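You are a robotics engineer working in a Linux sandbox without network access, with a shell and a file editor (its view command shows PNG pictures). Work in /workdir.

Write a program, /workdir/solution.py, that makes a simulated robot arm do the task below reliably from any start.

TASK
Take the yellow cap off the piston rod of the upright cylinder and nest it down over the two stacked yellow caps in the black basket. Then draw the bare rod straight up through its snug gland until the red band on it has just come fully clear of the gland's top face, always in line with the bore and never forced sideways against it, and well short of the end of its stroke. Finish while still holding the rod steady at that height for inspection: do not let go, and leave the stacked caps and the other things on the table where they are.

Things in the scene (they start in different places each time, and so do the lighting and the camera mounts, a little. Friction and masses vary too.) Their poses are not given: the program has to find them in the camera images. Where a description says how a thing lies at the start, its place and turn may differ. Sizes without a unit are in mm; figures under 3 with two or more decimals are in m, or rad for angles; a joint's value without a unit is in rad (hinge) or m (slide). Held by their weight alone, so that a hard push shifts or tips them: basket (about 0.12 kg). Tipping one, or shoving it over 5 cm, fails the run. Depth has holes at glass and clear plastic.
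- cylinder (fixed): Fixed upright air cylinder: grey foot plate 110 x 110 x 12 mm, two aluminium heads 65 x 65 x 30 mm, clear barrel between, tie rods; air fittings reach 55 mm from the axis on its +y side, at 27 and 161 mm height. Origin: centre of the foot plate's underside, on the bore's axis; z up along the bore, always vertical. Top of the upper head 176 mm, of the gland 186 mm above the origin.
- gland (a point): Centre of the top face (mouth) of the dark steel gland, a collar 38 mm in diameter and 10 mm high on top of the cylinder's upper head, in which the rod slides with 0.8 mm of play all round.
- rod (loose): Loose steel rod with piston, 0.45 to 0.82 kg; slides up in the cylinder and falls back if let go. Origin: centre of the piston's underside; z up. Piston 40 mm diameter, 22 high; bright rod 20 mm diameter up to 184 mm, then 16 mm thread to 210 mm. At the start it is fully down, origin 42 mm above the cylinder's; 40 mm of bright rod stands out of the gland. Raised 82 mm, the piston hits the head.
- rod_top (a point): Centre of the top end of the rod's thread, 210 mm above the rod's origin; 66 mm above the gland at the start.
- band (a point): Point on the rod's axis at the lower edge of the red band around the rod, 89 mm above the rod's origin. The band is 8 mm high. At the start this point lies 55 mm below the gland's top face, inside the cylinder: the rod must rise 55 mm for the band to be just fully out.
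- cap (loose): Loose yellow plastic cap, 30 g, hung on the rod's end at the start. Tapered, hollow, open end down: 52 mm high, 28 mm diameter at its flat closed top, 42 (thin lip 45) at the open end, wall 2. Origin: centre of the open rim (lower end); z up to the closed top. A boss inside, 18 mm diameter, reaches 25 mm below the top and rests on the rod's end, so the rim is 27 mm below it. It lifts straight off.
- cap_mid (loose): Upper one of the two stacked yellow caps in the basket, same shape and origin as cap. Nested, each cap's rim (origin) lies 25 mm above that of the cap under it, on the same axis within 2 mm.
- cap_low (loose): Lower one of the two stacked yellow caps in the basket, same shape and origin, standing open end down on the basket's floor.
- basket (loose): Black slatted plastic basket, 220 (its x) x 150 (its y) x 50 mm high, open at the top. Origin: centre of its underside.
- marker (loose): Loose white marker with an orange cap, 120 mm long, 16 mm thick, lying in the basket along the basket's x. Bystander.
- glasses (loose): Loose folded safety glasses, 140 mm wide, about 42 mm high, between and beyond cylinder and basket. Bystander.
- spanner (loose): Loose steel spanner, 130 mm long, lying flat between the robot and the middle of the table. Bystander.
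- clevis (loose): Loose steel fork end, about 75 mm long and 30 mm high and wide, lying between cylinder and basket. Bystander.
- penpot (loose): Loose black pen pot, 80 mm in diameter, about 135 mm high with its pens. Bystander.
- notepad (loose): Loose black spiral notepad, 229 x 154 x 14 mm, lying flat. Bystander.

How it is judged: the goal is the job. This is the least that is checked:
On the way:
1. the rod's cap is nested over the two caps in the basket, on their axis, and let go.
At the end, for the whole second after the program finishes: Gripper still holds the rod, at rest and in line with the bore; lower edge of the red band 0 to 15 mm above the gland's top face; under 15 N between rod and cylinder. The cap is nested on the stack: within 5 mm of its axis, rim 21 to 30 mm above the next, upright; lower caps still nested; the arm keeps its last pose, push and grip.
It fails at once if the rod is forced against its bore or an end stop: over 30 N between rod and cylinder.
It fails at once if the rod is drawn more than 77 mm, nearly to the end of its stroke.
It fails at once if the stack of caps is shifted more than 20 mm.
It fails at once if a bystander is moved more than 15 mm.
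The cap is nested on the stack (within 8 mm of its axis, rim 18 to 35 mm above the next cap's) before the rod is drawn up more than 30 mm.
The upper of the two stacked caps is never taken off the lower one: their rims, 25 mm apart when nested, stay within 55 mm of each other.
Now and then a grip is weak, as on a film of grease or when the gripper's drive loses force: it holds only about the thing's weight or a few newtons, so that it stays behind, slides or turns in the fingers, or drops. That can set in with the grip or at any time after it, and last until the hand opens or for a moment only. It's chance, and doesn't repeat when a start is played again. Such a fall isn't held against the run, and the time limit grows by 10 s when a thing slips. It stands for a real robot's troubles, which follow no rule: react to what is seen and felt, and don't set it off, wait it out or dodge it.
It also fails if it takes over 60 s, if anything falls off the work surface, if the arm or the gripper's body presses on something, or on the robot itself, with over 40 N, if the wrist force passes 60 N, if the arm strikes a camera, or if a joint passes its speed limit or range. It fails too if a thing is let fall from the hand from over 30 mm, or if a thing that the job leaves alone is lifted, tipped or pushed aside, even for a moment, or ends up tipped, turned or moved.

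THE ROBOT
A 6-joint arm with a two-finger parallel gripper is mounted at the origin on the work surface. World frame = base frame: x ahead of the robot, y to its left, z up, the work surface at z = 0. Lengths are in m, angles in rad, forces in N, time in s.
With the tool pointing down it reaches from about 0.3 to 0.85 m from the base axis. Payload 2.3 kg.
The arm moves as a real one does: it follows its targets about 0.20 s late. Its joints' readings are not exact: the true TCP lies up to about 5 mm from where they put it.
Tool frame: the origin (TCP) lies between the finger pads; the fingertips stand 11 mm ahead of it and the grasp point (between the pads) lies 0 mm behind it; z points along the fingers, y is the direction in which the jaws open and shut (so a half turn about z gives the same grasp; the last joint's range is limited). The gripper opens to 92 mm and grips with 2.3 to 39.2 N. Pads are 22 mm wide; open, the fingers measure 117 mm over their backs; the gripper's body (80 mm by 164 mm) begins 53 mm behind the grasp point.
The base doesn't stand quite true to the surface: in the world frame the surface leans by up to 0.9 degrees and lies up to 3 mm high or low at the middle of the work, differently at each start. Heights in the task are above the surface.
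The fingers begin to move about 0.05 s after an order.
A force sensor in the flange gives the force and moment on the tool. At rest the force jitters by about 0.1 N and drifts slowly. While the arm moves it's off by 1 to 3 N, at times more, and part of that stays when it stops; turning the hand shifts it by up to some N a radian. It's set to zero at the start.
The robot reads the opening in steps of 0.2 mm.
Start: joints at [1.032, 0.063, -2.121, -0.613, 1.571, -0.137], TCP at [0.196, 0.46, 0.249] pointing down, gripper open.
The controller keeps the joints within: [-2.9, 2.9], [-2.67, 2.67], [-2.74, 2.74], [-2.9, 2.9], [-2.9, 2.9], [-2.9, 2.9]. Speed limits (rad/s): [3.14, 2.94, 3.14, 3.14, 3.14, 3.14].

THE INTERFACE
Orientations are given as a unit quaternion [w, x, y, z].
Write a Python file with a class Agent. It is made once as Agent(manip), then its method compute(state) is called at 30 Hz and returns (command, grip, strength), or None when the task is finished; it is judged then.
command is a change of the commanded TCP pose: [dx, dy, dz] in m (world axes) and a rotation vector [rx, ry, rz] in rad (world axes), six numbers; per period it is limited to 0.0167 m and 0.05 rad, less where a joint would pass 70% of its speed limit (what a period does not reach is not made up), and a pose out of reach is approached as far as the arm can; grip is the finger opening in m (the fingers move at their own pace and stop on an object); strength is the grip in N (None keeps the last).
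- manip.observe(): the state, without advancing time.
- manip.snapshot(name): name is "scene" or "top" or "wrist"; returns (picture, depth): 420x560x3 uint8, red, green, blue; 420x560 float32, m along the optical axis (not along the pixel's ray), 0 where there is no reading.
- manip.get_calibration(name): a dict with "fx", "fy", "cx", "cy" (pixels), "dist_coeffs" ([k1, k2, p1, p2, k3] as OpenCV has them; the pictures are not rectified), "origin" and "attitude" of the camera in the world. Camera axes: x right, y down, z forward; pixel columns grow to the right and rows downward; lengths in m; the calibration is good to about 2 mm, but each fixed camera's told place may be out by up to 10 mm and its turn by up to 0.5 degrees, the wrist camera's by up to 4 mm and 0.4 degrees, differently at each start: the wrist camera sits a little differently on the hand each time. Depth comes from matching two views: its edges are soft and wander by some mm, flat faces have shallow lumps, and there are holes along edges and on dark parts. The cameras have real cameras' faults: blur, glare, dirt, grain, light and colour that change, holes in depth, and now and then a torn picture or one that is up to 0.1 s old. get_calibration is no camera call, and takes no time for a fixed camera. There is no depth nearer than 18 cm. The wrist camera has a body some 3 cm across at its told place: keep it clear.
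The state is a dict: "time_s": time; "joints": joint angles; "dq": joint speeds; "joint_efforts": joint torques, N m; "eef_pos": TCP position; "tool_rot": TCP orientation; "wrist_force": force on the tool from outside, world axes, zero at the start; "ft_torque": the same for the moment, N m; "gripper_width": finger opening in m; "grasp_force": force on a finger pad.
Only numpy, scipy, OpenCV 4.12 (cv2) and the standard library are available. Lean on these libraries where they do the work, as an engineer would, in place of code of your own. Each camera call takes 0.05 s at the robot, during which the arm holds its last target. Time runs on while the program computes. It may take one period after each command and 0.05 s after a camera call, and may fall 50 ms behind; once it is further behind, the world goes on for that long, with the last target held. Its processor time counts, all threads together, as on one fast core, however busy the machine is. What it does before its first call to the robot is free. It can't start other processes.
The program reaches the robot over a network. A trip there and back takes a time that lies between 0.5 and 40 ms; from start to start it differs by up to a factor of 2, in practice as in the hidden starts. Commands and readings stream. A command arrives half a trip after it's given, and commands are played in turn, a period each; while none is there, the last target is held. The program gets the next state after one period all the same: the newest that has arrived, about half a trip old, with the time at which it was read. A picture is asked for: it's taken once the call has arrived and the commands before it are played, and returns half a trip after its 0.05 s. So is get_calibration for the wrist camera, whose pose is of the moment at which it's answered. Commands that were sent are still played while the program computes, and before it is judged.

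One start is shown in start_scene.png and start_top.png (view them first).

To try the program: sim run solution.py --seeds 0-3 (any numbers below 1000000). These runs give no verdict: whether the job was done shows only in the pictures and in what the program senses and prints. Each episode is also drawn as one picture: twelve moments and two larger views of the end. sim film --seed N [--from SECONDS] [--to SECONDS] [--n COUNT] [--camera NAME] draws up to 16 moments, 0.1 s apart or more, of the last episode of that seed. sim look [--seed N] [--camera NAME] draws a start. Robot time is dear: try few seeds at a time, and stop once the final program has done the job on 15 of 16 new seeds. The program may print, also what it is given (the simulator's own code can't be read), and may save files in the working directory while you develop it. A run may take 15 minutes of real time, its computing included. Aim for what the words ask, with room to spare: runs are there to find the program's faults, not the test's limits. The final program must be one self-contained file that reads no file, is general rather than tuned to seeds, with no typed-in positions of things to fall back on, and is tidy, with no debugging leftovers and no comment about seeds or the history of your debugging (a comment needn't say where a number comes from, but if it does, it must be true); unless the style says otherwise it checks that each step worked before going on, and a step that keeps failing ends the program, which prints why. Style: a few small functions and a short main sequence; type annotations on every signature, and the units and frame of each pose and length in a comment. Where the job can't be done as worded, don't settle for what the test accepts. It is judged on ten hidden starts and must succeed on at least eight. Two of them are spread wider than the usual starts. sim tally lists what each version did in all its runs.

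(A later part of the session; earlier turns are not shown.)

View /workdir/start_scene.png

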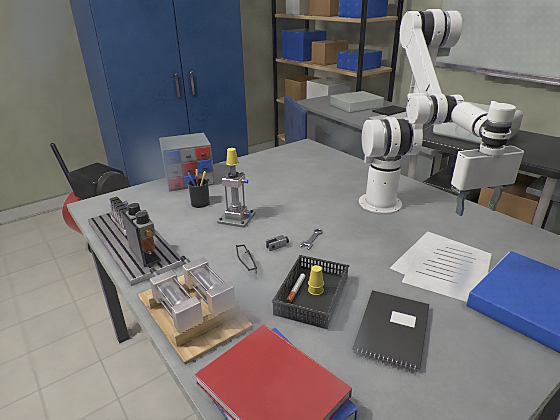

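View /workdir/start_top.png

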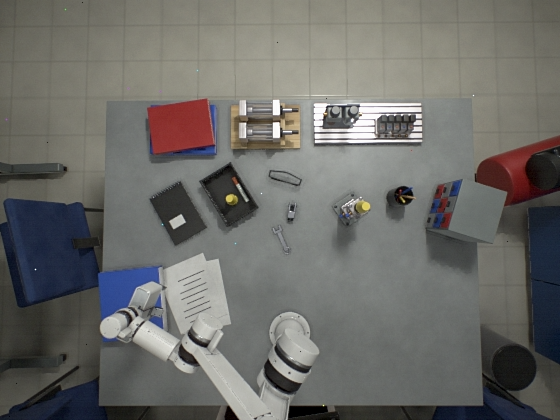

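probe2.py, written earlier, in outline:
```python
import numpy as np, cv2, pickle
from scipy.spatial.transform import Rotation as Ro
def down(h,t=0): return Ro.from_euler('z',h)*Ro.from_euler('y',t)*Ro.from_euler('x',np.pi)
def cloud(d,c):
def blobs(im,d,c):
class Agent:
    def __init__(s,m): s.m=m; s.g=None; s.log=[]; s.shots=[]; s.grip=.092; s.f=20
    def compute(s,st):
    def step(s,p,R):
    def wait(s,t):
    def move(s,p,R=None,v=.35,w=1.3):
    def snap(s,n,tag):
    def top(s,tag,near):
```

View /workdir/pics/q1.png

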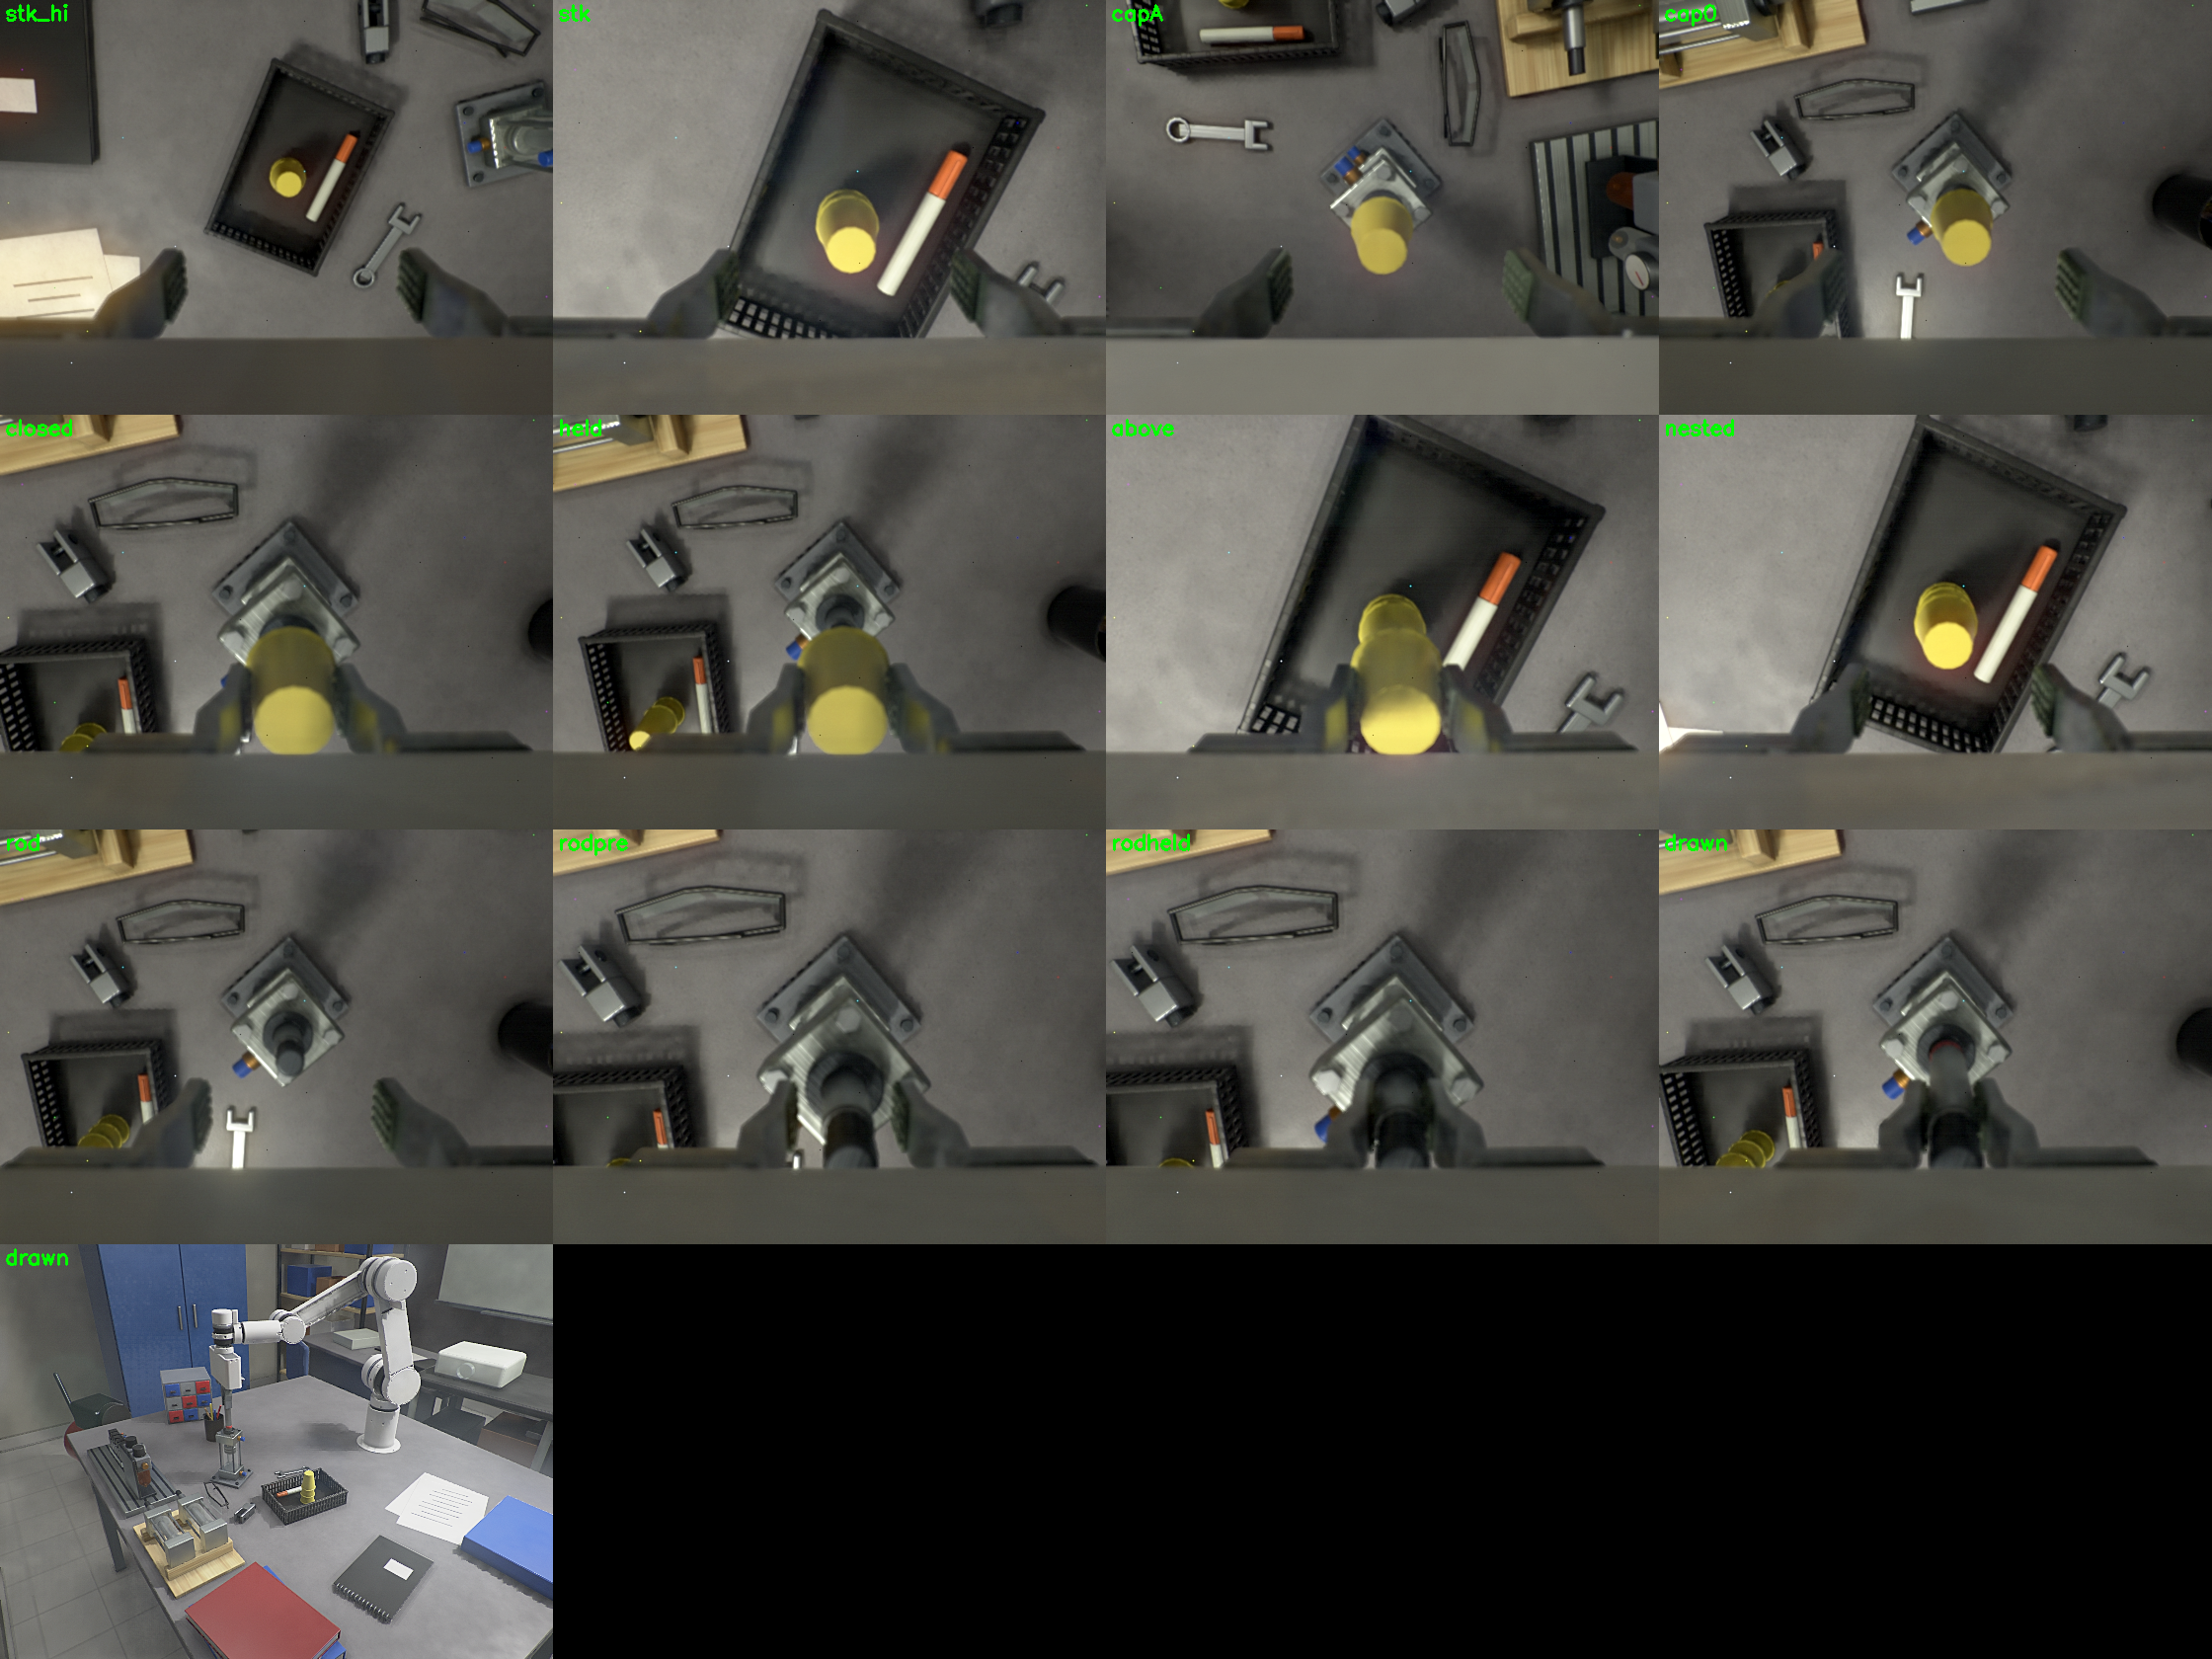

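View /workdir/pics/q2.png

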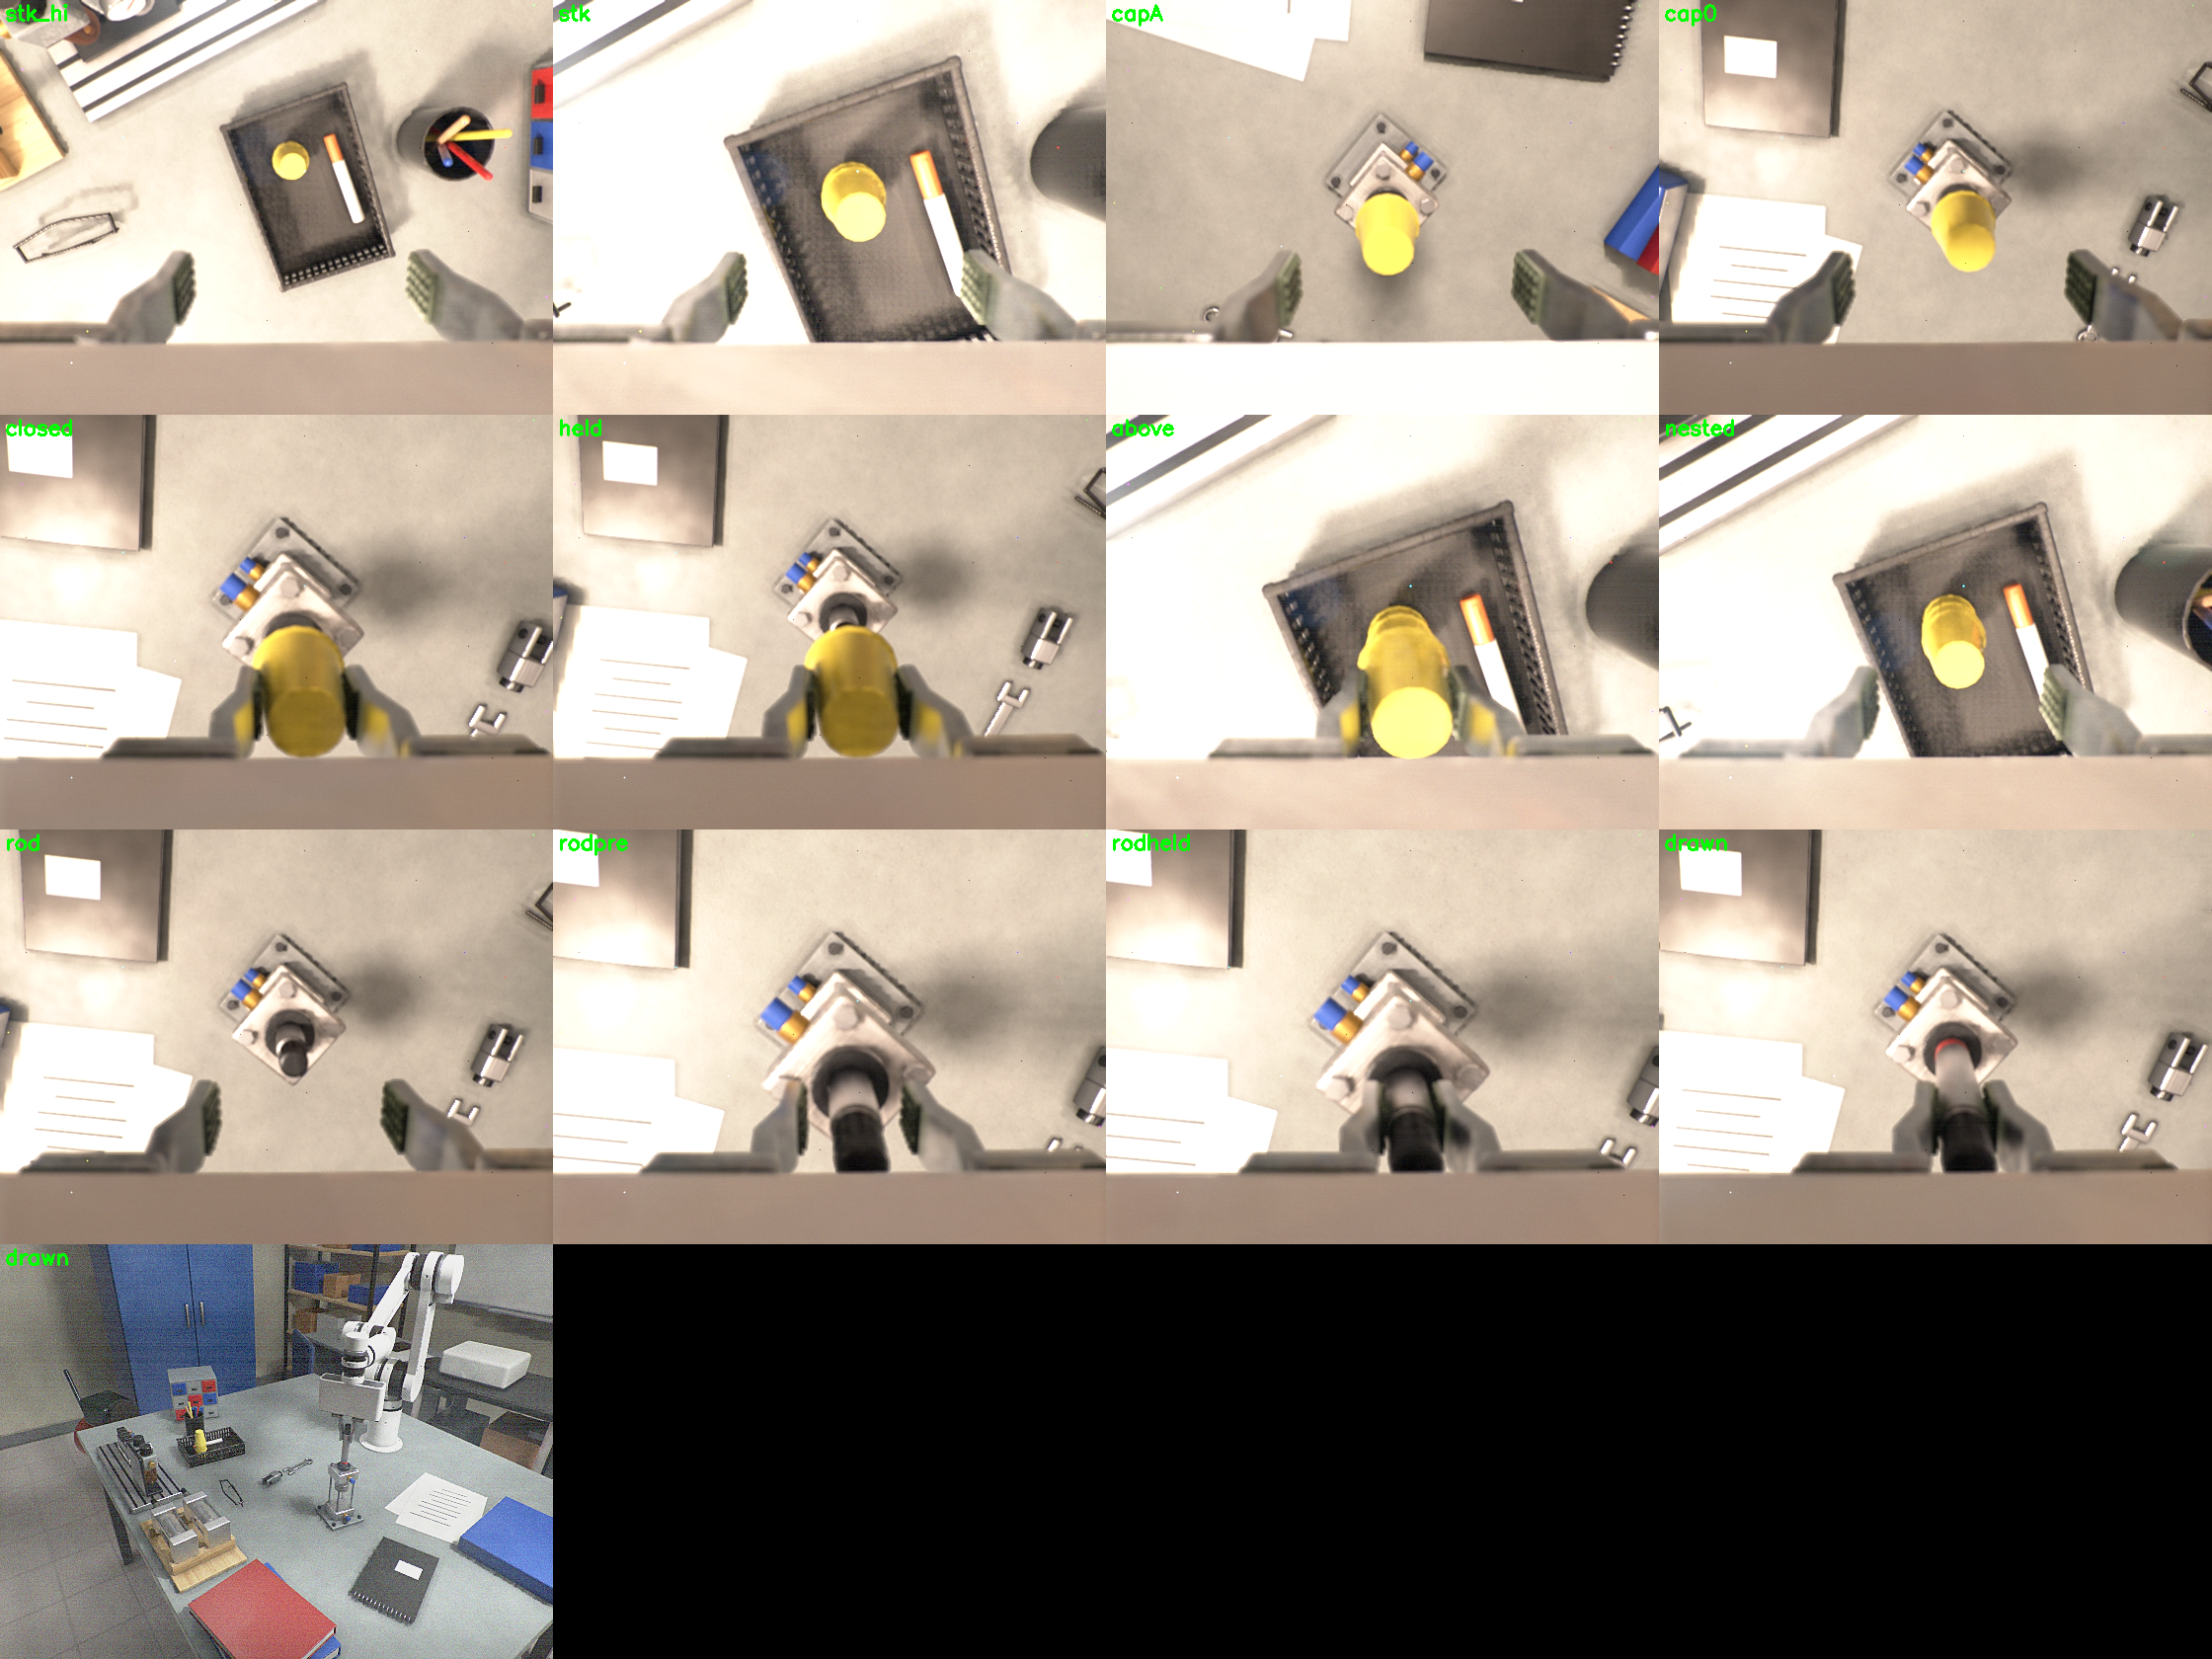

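```bash
cd /workdir; cat > v4.py <<'E'
import pickle,glob,cv2,numpy as np
from probe2 import cloud
from scipy.spatial.transform import Rotation as Ro
rows=[]
def z(a): return cv2.resize(a,(240,240),interpolation=cv2.INTER_NEAREST)
def g(a): return cv2.applyColorMap(np.uint8(np.clip(a*255,0,255)),cv2.COLORMAP_TURBO)
for j,f in enumerate(sorted(glob.glob('d/q_*.pkl'))):
    log,shots=pickle.load(open(f,'rb'));r=[];r2=[]
    for t,n,im,d,c,st in shots:
        F=im.astype('f4')+4
        if n=='wrist' and t in('stk_hi','stk','capA','cap0','capB','rod'):
            P=cloud(d,c);T=P[(d>0)&(abs(P[...,2])<.025)]
            for i in range(8):
                A=np.c_[T[:,:2]-st['eef_pos'][:2],np.ones(len(T))];co=np.linalg.lstsq(A,T[:,2],rcond=None)[0];e=T[:,2]-A@co;T=T[abs(e)<2*e.std()]
            print(j,t,co*1000,e.std())
        if t in('stk','cap0','rod'):
            P=cloud(d,c);s=np.s_[160:290,235:365];z0={'stk':.083,'cap0':.28,'rod':.255}[t]
            y=(np.minimum(F[...,0],F[...,1])-F[...,2]-abs(F[...,0]-F[...,1])*.7)/F.max(2)
            r+=[z(im[s][:,:,::-1]),z(g(y[s]))]; r2+=[z(g((P[s][...,2]-z0+.085)/.1)*(d[s]>0)[...,None].astype('u1')),z(g((P[s][...,2]-z0+.01)/.02)*(d[s]>0)[...,None].astype('u1'))]
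        if t=='drawn':
            q=Ro.from_quat(c['attitude'],scalar_first=True).inv().apply(st['eef_pos']-[0,0,.075]-c['origin']);u,v=int(q[0]/q[2]*c['fx']+c['cx']),int(q[1]/q[2]*c['fy']+c['cy']);w=40 if n=='wrist' else 20
            s=np.s_[v-w:v+w,u-w:u+w];r+=[z(im[s][:,:,::-1])];r2+=[z(g(((F[...,0]-F[...,1])/F.max(2))[s]*1.5+.1))]
    rows+=[np.hstack(r),np.hstack(r2)]
cv2.imwrite('pics/a.png',np.vstack(rows))
E
python3 v4.py
```

View /workdir/pics/a.png

```text
0 stk_hi [ 2.6133 -1.0611 -2.3233] 0.0007805384190274998
0 stk [-4.7807  0.022  -1.5412] 0.0012249726826526475
0 capA [11.6248  6.0997  2.8603] 0.0007341983064334606
0 cap0 [10.6827  2.2417  2.9945] 0.0007746494561466061
0 capB [6.7063 3.4201 2.855 ] 0.000739558429969927
0 rod [10.3529  2.1081  2.6357] 0.0007272586967082316
1 stk_hi [-8.9326 -5.2843  3.1998] 0.0008243226548147939
1 stk [-14.4816  -9.0057   3.5925] 0.0014271765202384895
1 capA [-11.3443 -10.2471   1.9681] 0.0007766134533596394
1 cap0 [-10.6675  -7.0724   1.8888] 0.0007467605179515131
1 capB [-7.2041 -8.1303  1.9523] 0.0007716634530042999
1 rod [-11.2453  -6.9137   1.7614] 0.0007198207294195953
2 stk_hi [1.9564 5.2832 5.296 ] 0.0007675226981980743
2 stk [-6.4285  6.2842  4.847 ] 0.001143930646616002
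2 capA [1.8946 0.7225 9.7617] 0.0007508976525350367
2 cap0 [1.7848 8.6954 9.7968] 0.000768371849978353
2 capB [11.2829  8.2422  9.7933] 0.0007396202597841796
2 rod [1.5822 8.8065 9.7032] 0.0007537966764417607
```

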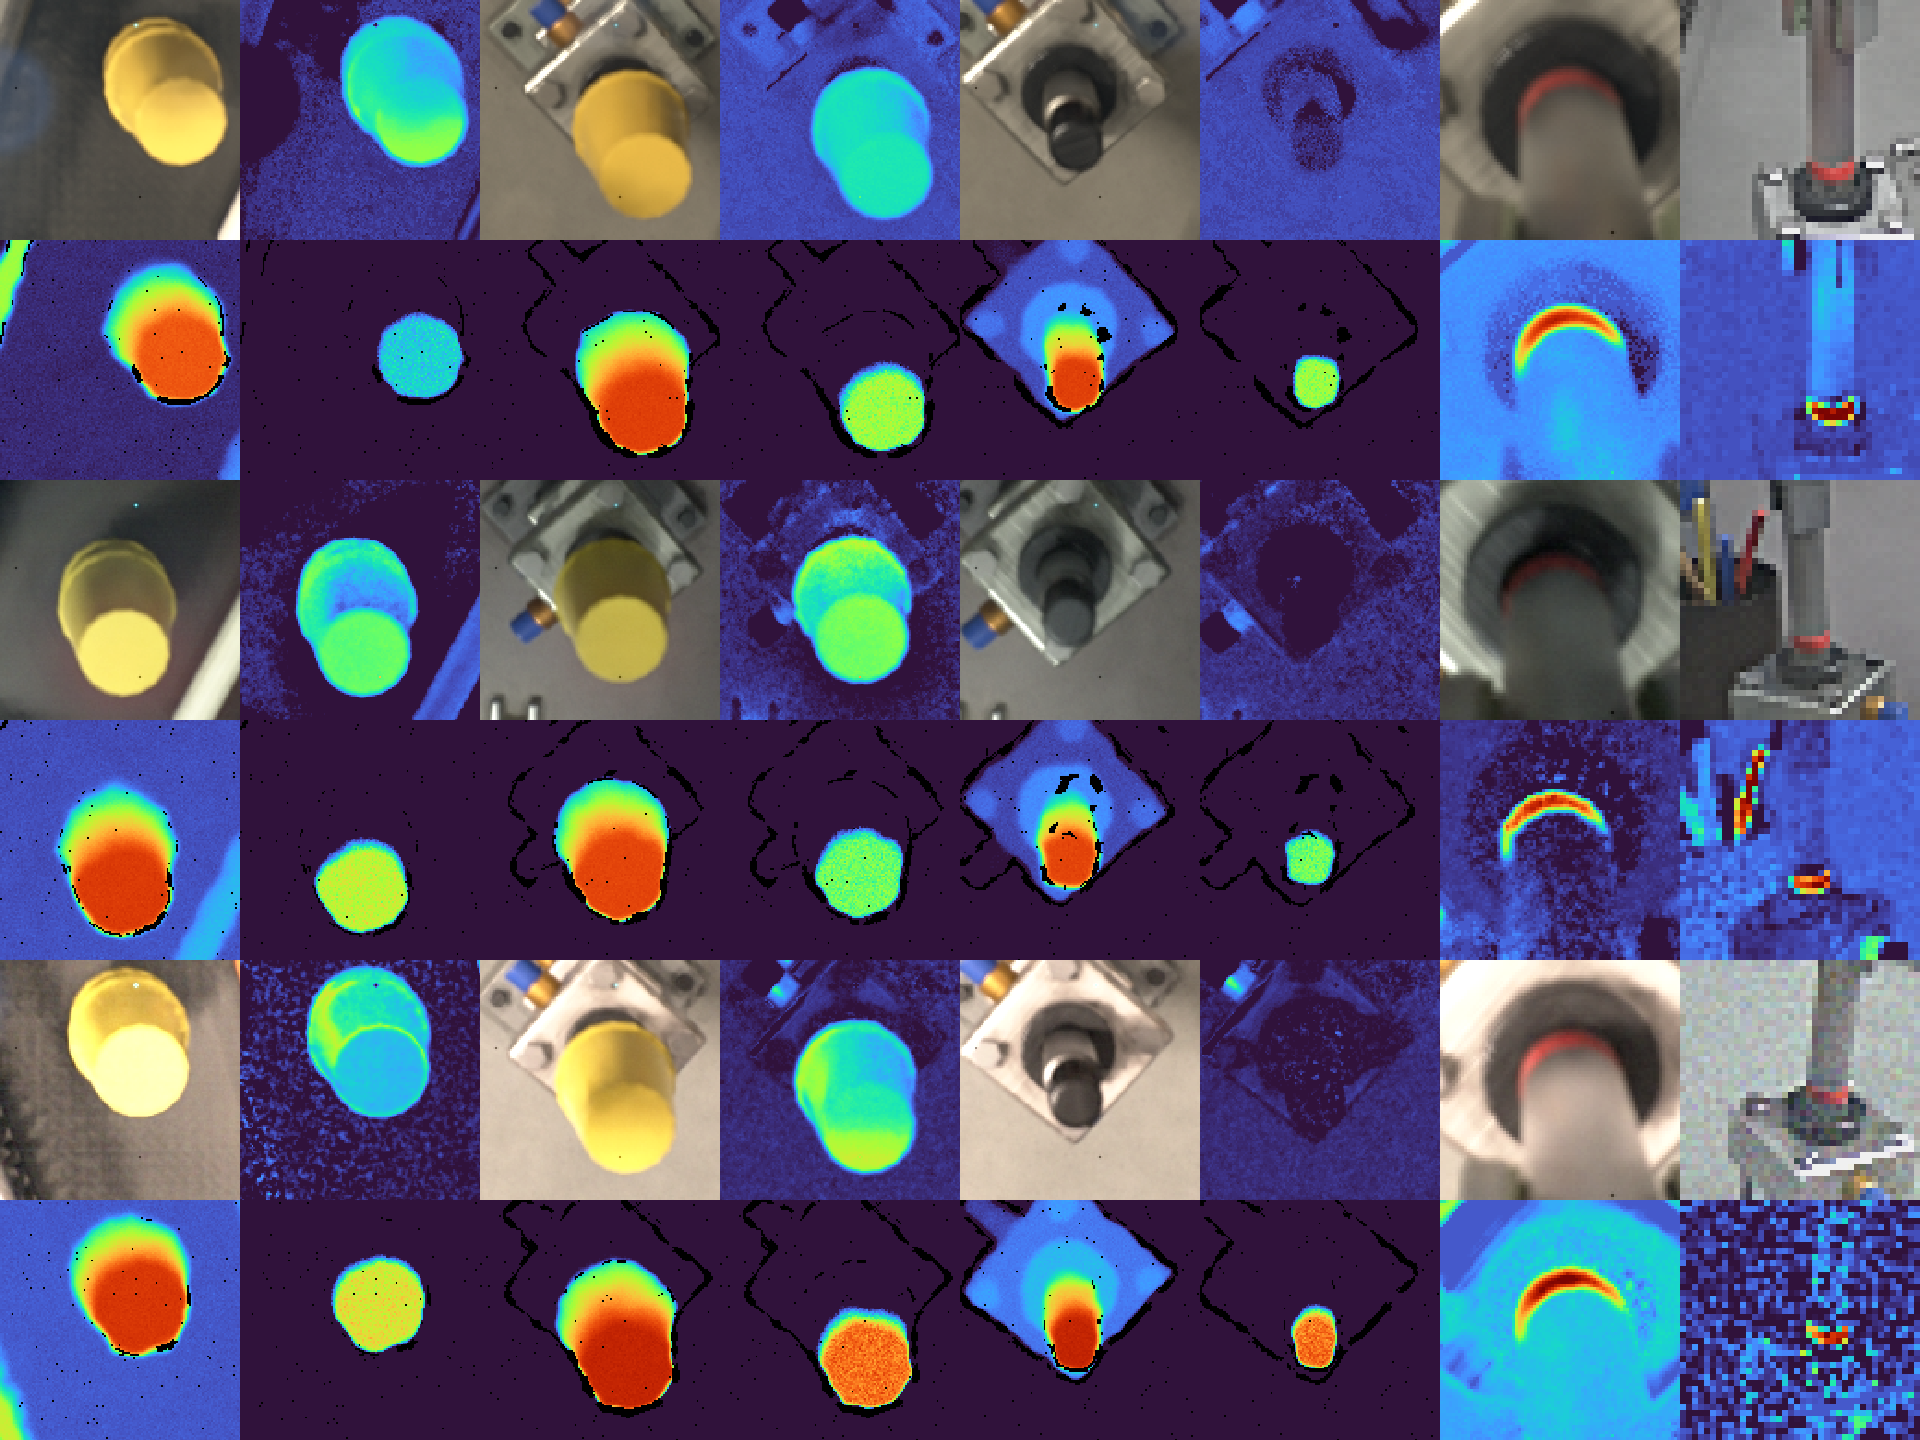

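```bash
cd /workdir; cat > v5.py <<'E'
import pickle,glob,cv2,numpy as np
from probe2 import cloud
from scipy.spatial.transform import Rotation as Ro
def proj(p,c):
    q=Ro.from_quat(c['attitude'],scalar_first=True).inv().apply(p-c['origin']);return q[...,:2]/q[...,2:]*[c['fx'],c['fy']]+[c['cx'],c['cy']]
o=[]
for j,f in enumerate(sorted(glob.glob('d/q_*.pkl'))):
    log,shots=pickle.load(open(f,'rb'));S={(t,n):(im,d,c,st) for t,n,im,d,c,st in shots}
    a,b=S['pre','wrist'][1],S['closed','wrist'][1]
    o.append(np.uint8(np.clip((a-b)*(a>0)*(b>0)*20000+128,0,255)))
    im,d,c,st=S['drawn','wrist'];P=cloud(d,c);F=im.astype('f4')+4
    cap=S['pre','wrist'][3]['eef_pos']+[0,0,.019]
    lift=st['eef_pos'][2]-S['rodheld','wrist'][3]['eef_pos'][2]
    r=np.linalg.norm(P[...,:2]-cap[:2],axis=2);red=(F[...,0]-F[...,1])/F.max(2)
    m=(r<.018)&(d>0);k=m&(red>(np.median(red[m])+np.percentile(red[m],99.5))/2)
    head=np.median(P[...,2][(r>.024)&(r<.03)&(d>0)&(abs(P[...,2]-cap[2]+.101)<.008)])
    print('kin',lift-.055,'depth',np.median(P[k][:,2])-head-.014,k.sum(),'cap-head',cap[2]-head, 'w',S['closed','wrist'][3]['gripper_width'])
    im0,_,c,_=S['start','scene'];F=im0.astype('f4')+4
    y=(np.minimum(F[...,0],F[...,1])-F[...,2])/F.max(2)
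    t=np.linspace(0,6.28,40);ring=np.c_[np.cos(t),np.sin(t),0*t]
    hull=cv2.convexHull(proj(np.r_[cap+.014*ring,cap+.0215*ring-[0,0,.052]],c).astype('f4'));M=cv2.moments(hull);pc=np.array([M['m10'],M['m01']])/M['m00']
    n,l,s,ce=cv2.connectedComponentsWithStats(cv2.morphologyEx(np.uint8(y>.28),cv2.MORPH_OPEN,np.ones((4,4),'u1')[:3,:3]));i=np.argmin(np.linalg.norm(ce-pc,axis=1));off=ce[i]-pc
    F=S['drawn','scene'][0].astype('f4');red=cv2.GaussianBlur(F[...,0]-F[...,1],(0,0),.8)
    tow=c['origin']-cap;tow[2]=0;tow/=np.linalg.norm(tow)
    g=cap-[0,0,.091]+.008*tow;p0=proj(g,c)+off;p1=proj(g+[0,0,.01],c)+off
    u,v=np.round(p1).astype(int);W=red[v-6:v+7,u-4:u+5];W=np.clip(W-W.max()/2,0,None);vv=(W.sum(1)*np.arange(v-6,v+7)).sum()/W.sum()
    print('  scene',(vv-p0[1])/(p1[1]-p0[1])*.01-.004,off)
cv2.imwrite('pics/a.png',np.hstack(o))
E
python3 v5.py
```

View /workdir/pics/a.png

```text
kin 0.006826738205242731 depth 0.005166244646298458 214 cap-head 0.10117392188050373 w 0.034364
  scene 0.00555161905580509 [4.1106 4.5618]
kin 0.006930225945713624 depth 0.005081089733929218 190 cap-head 0.10110560146175088 w 0.034364
  scene 0.008954091666436535 [-0.1893  4.6846]
kin 0.006788467740231223 depth 0.004970322794881089 192 cap-head 0.10104485023395948 w 0.033396
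  scene 0.0035689019233386713 [ 4.3947 -1.9283]
```

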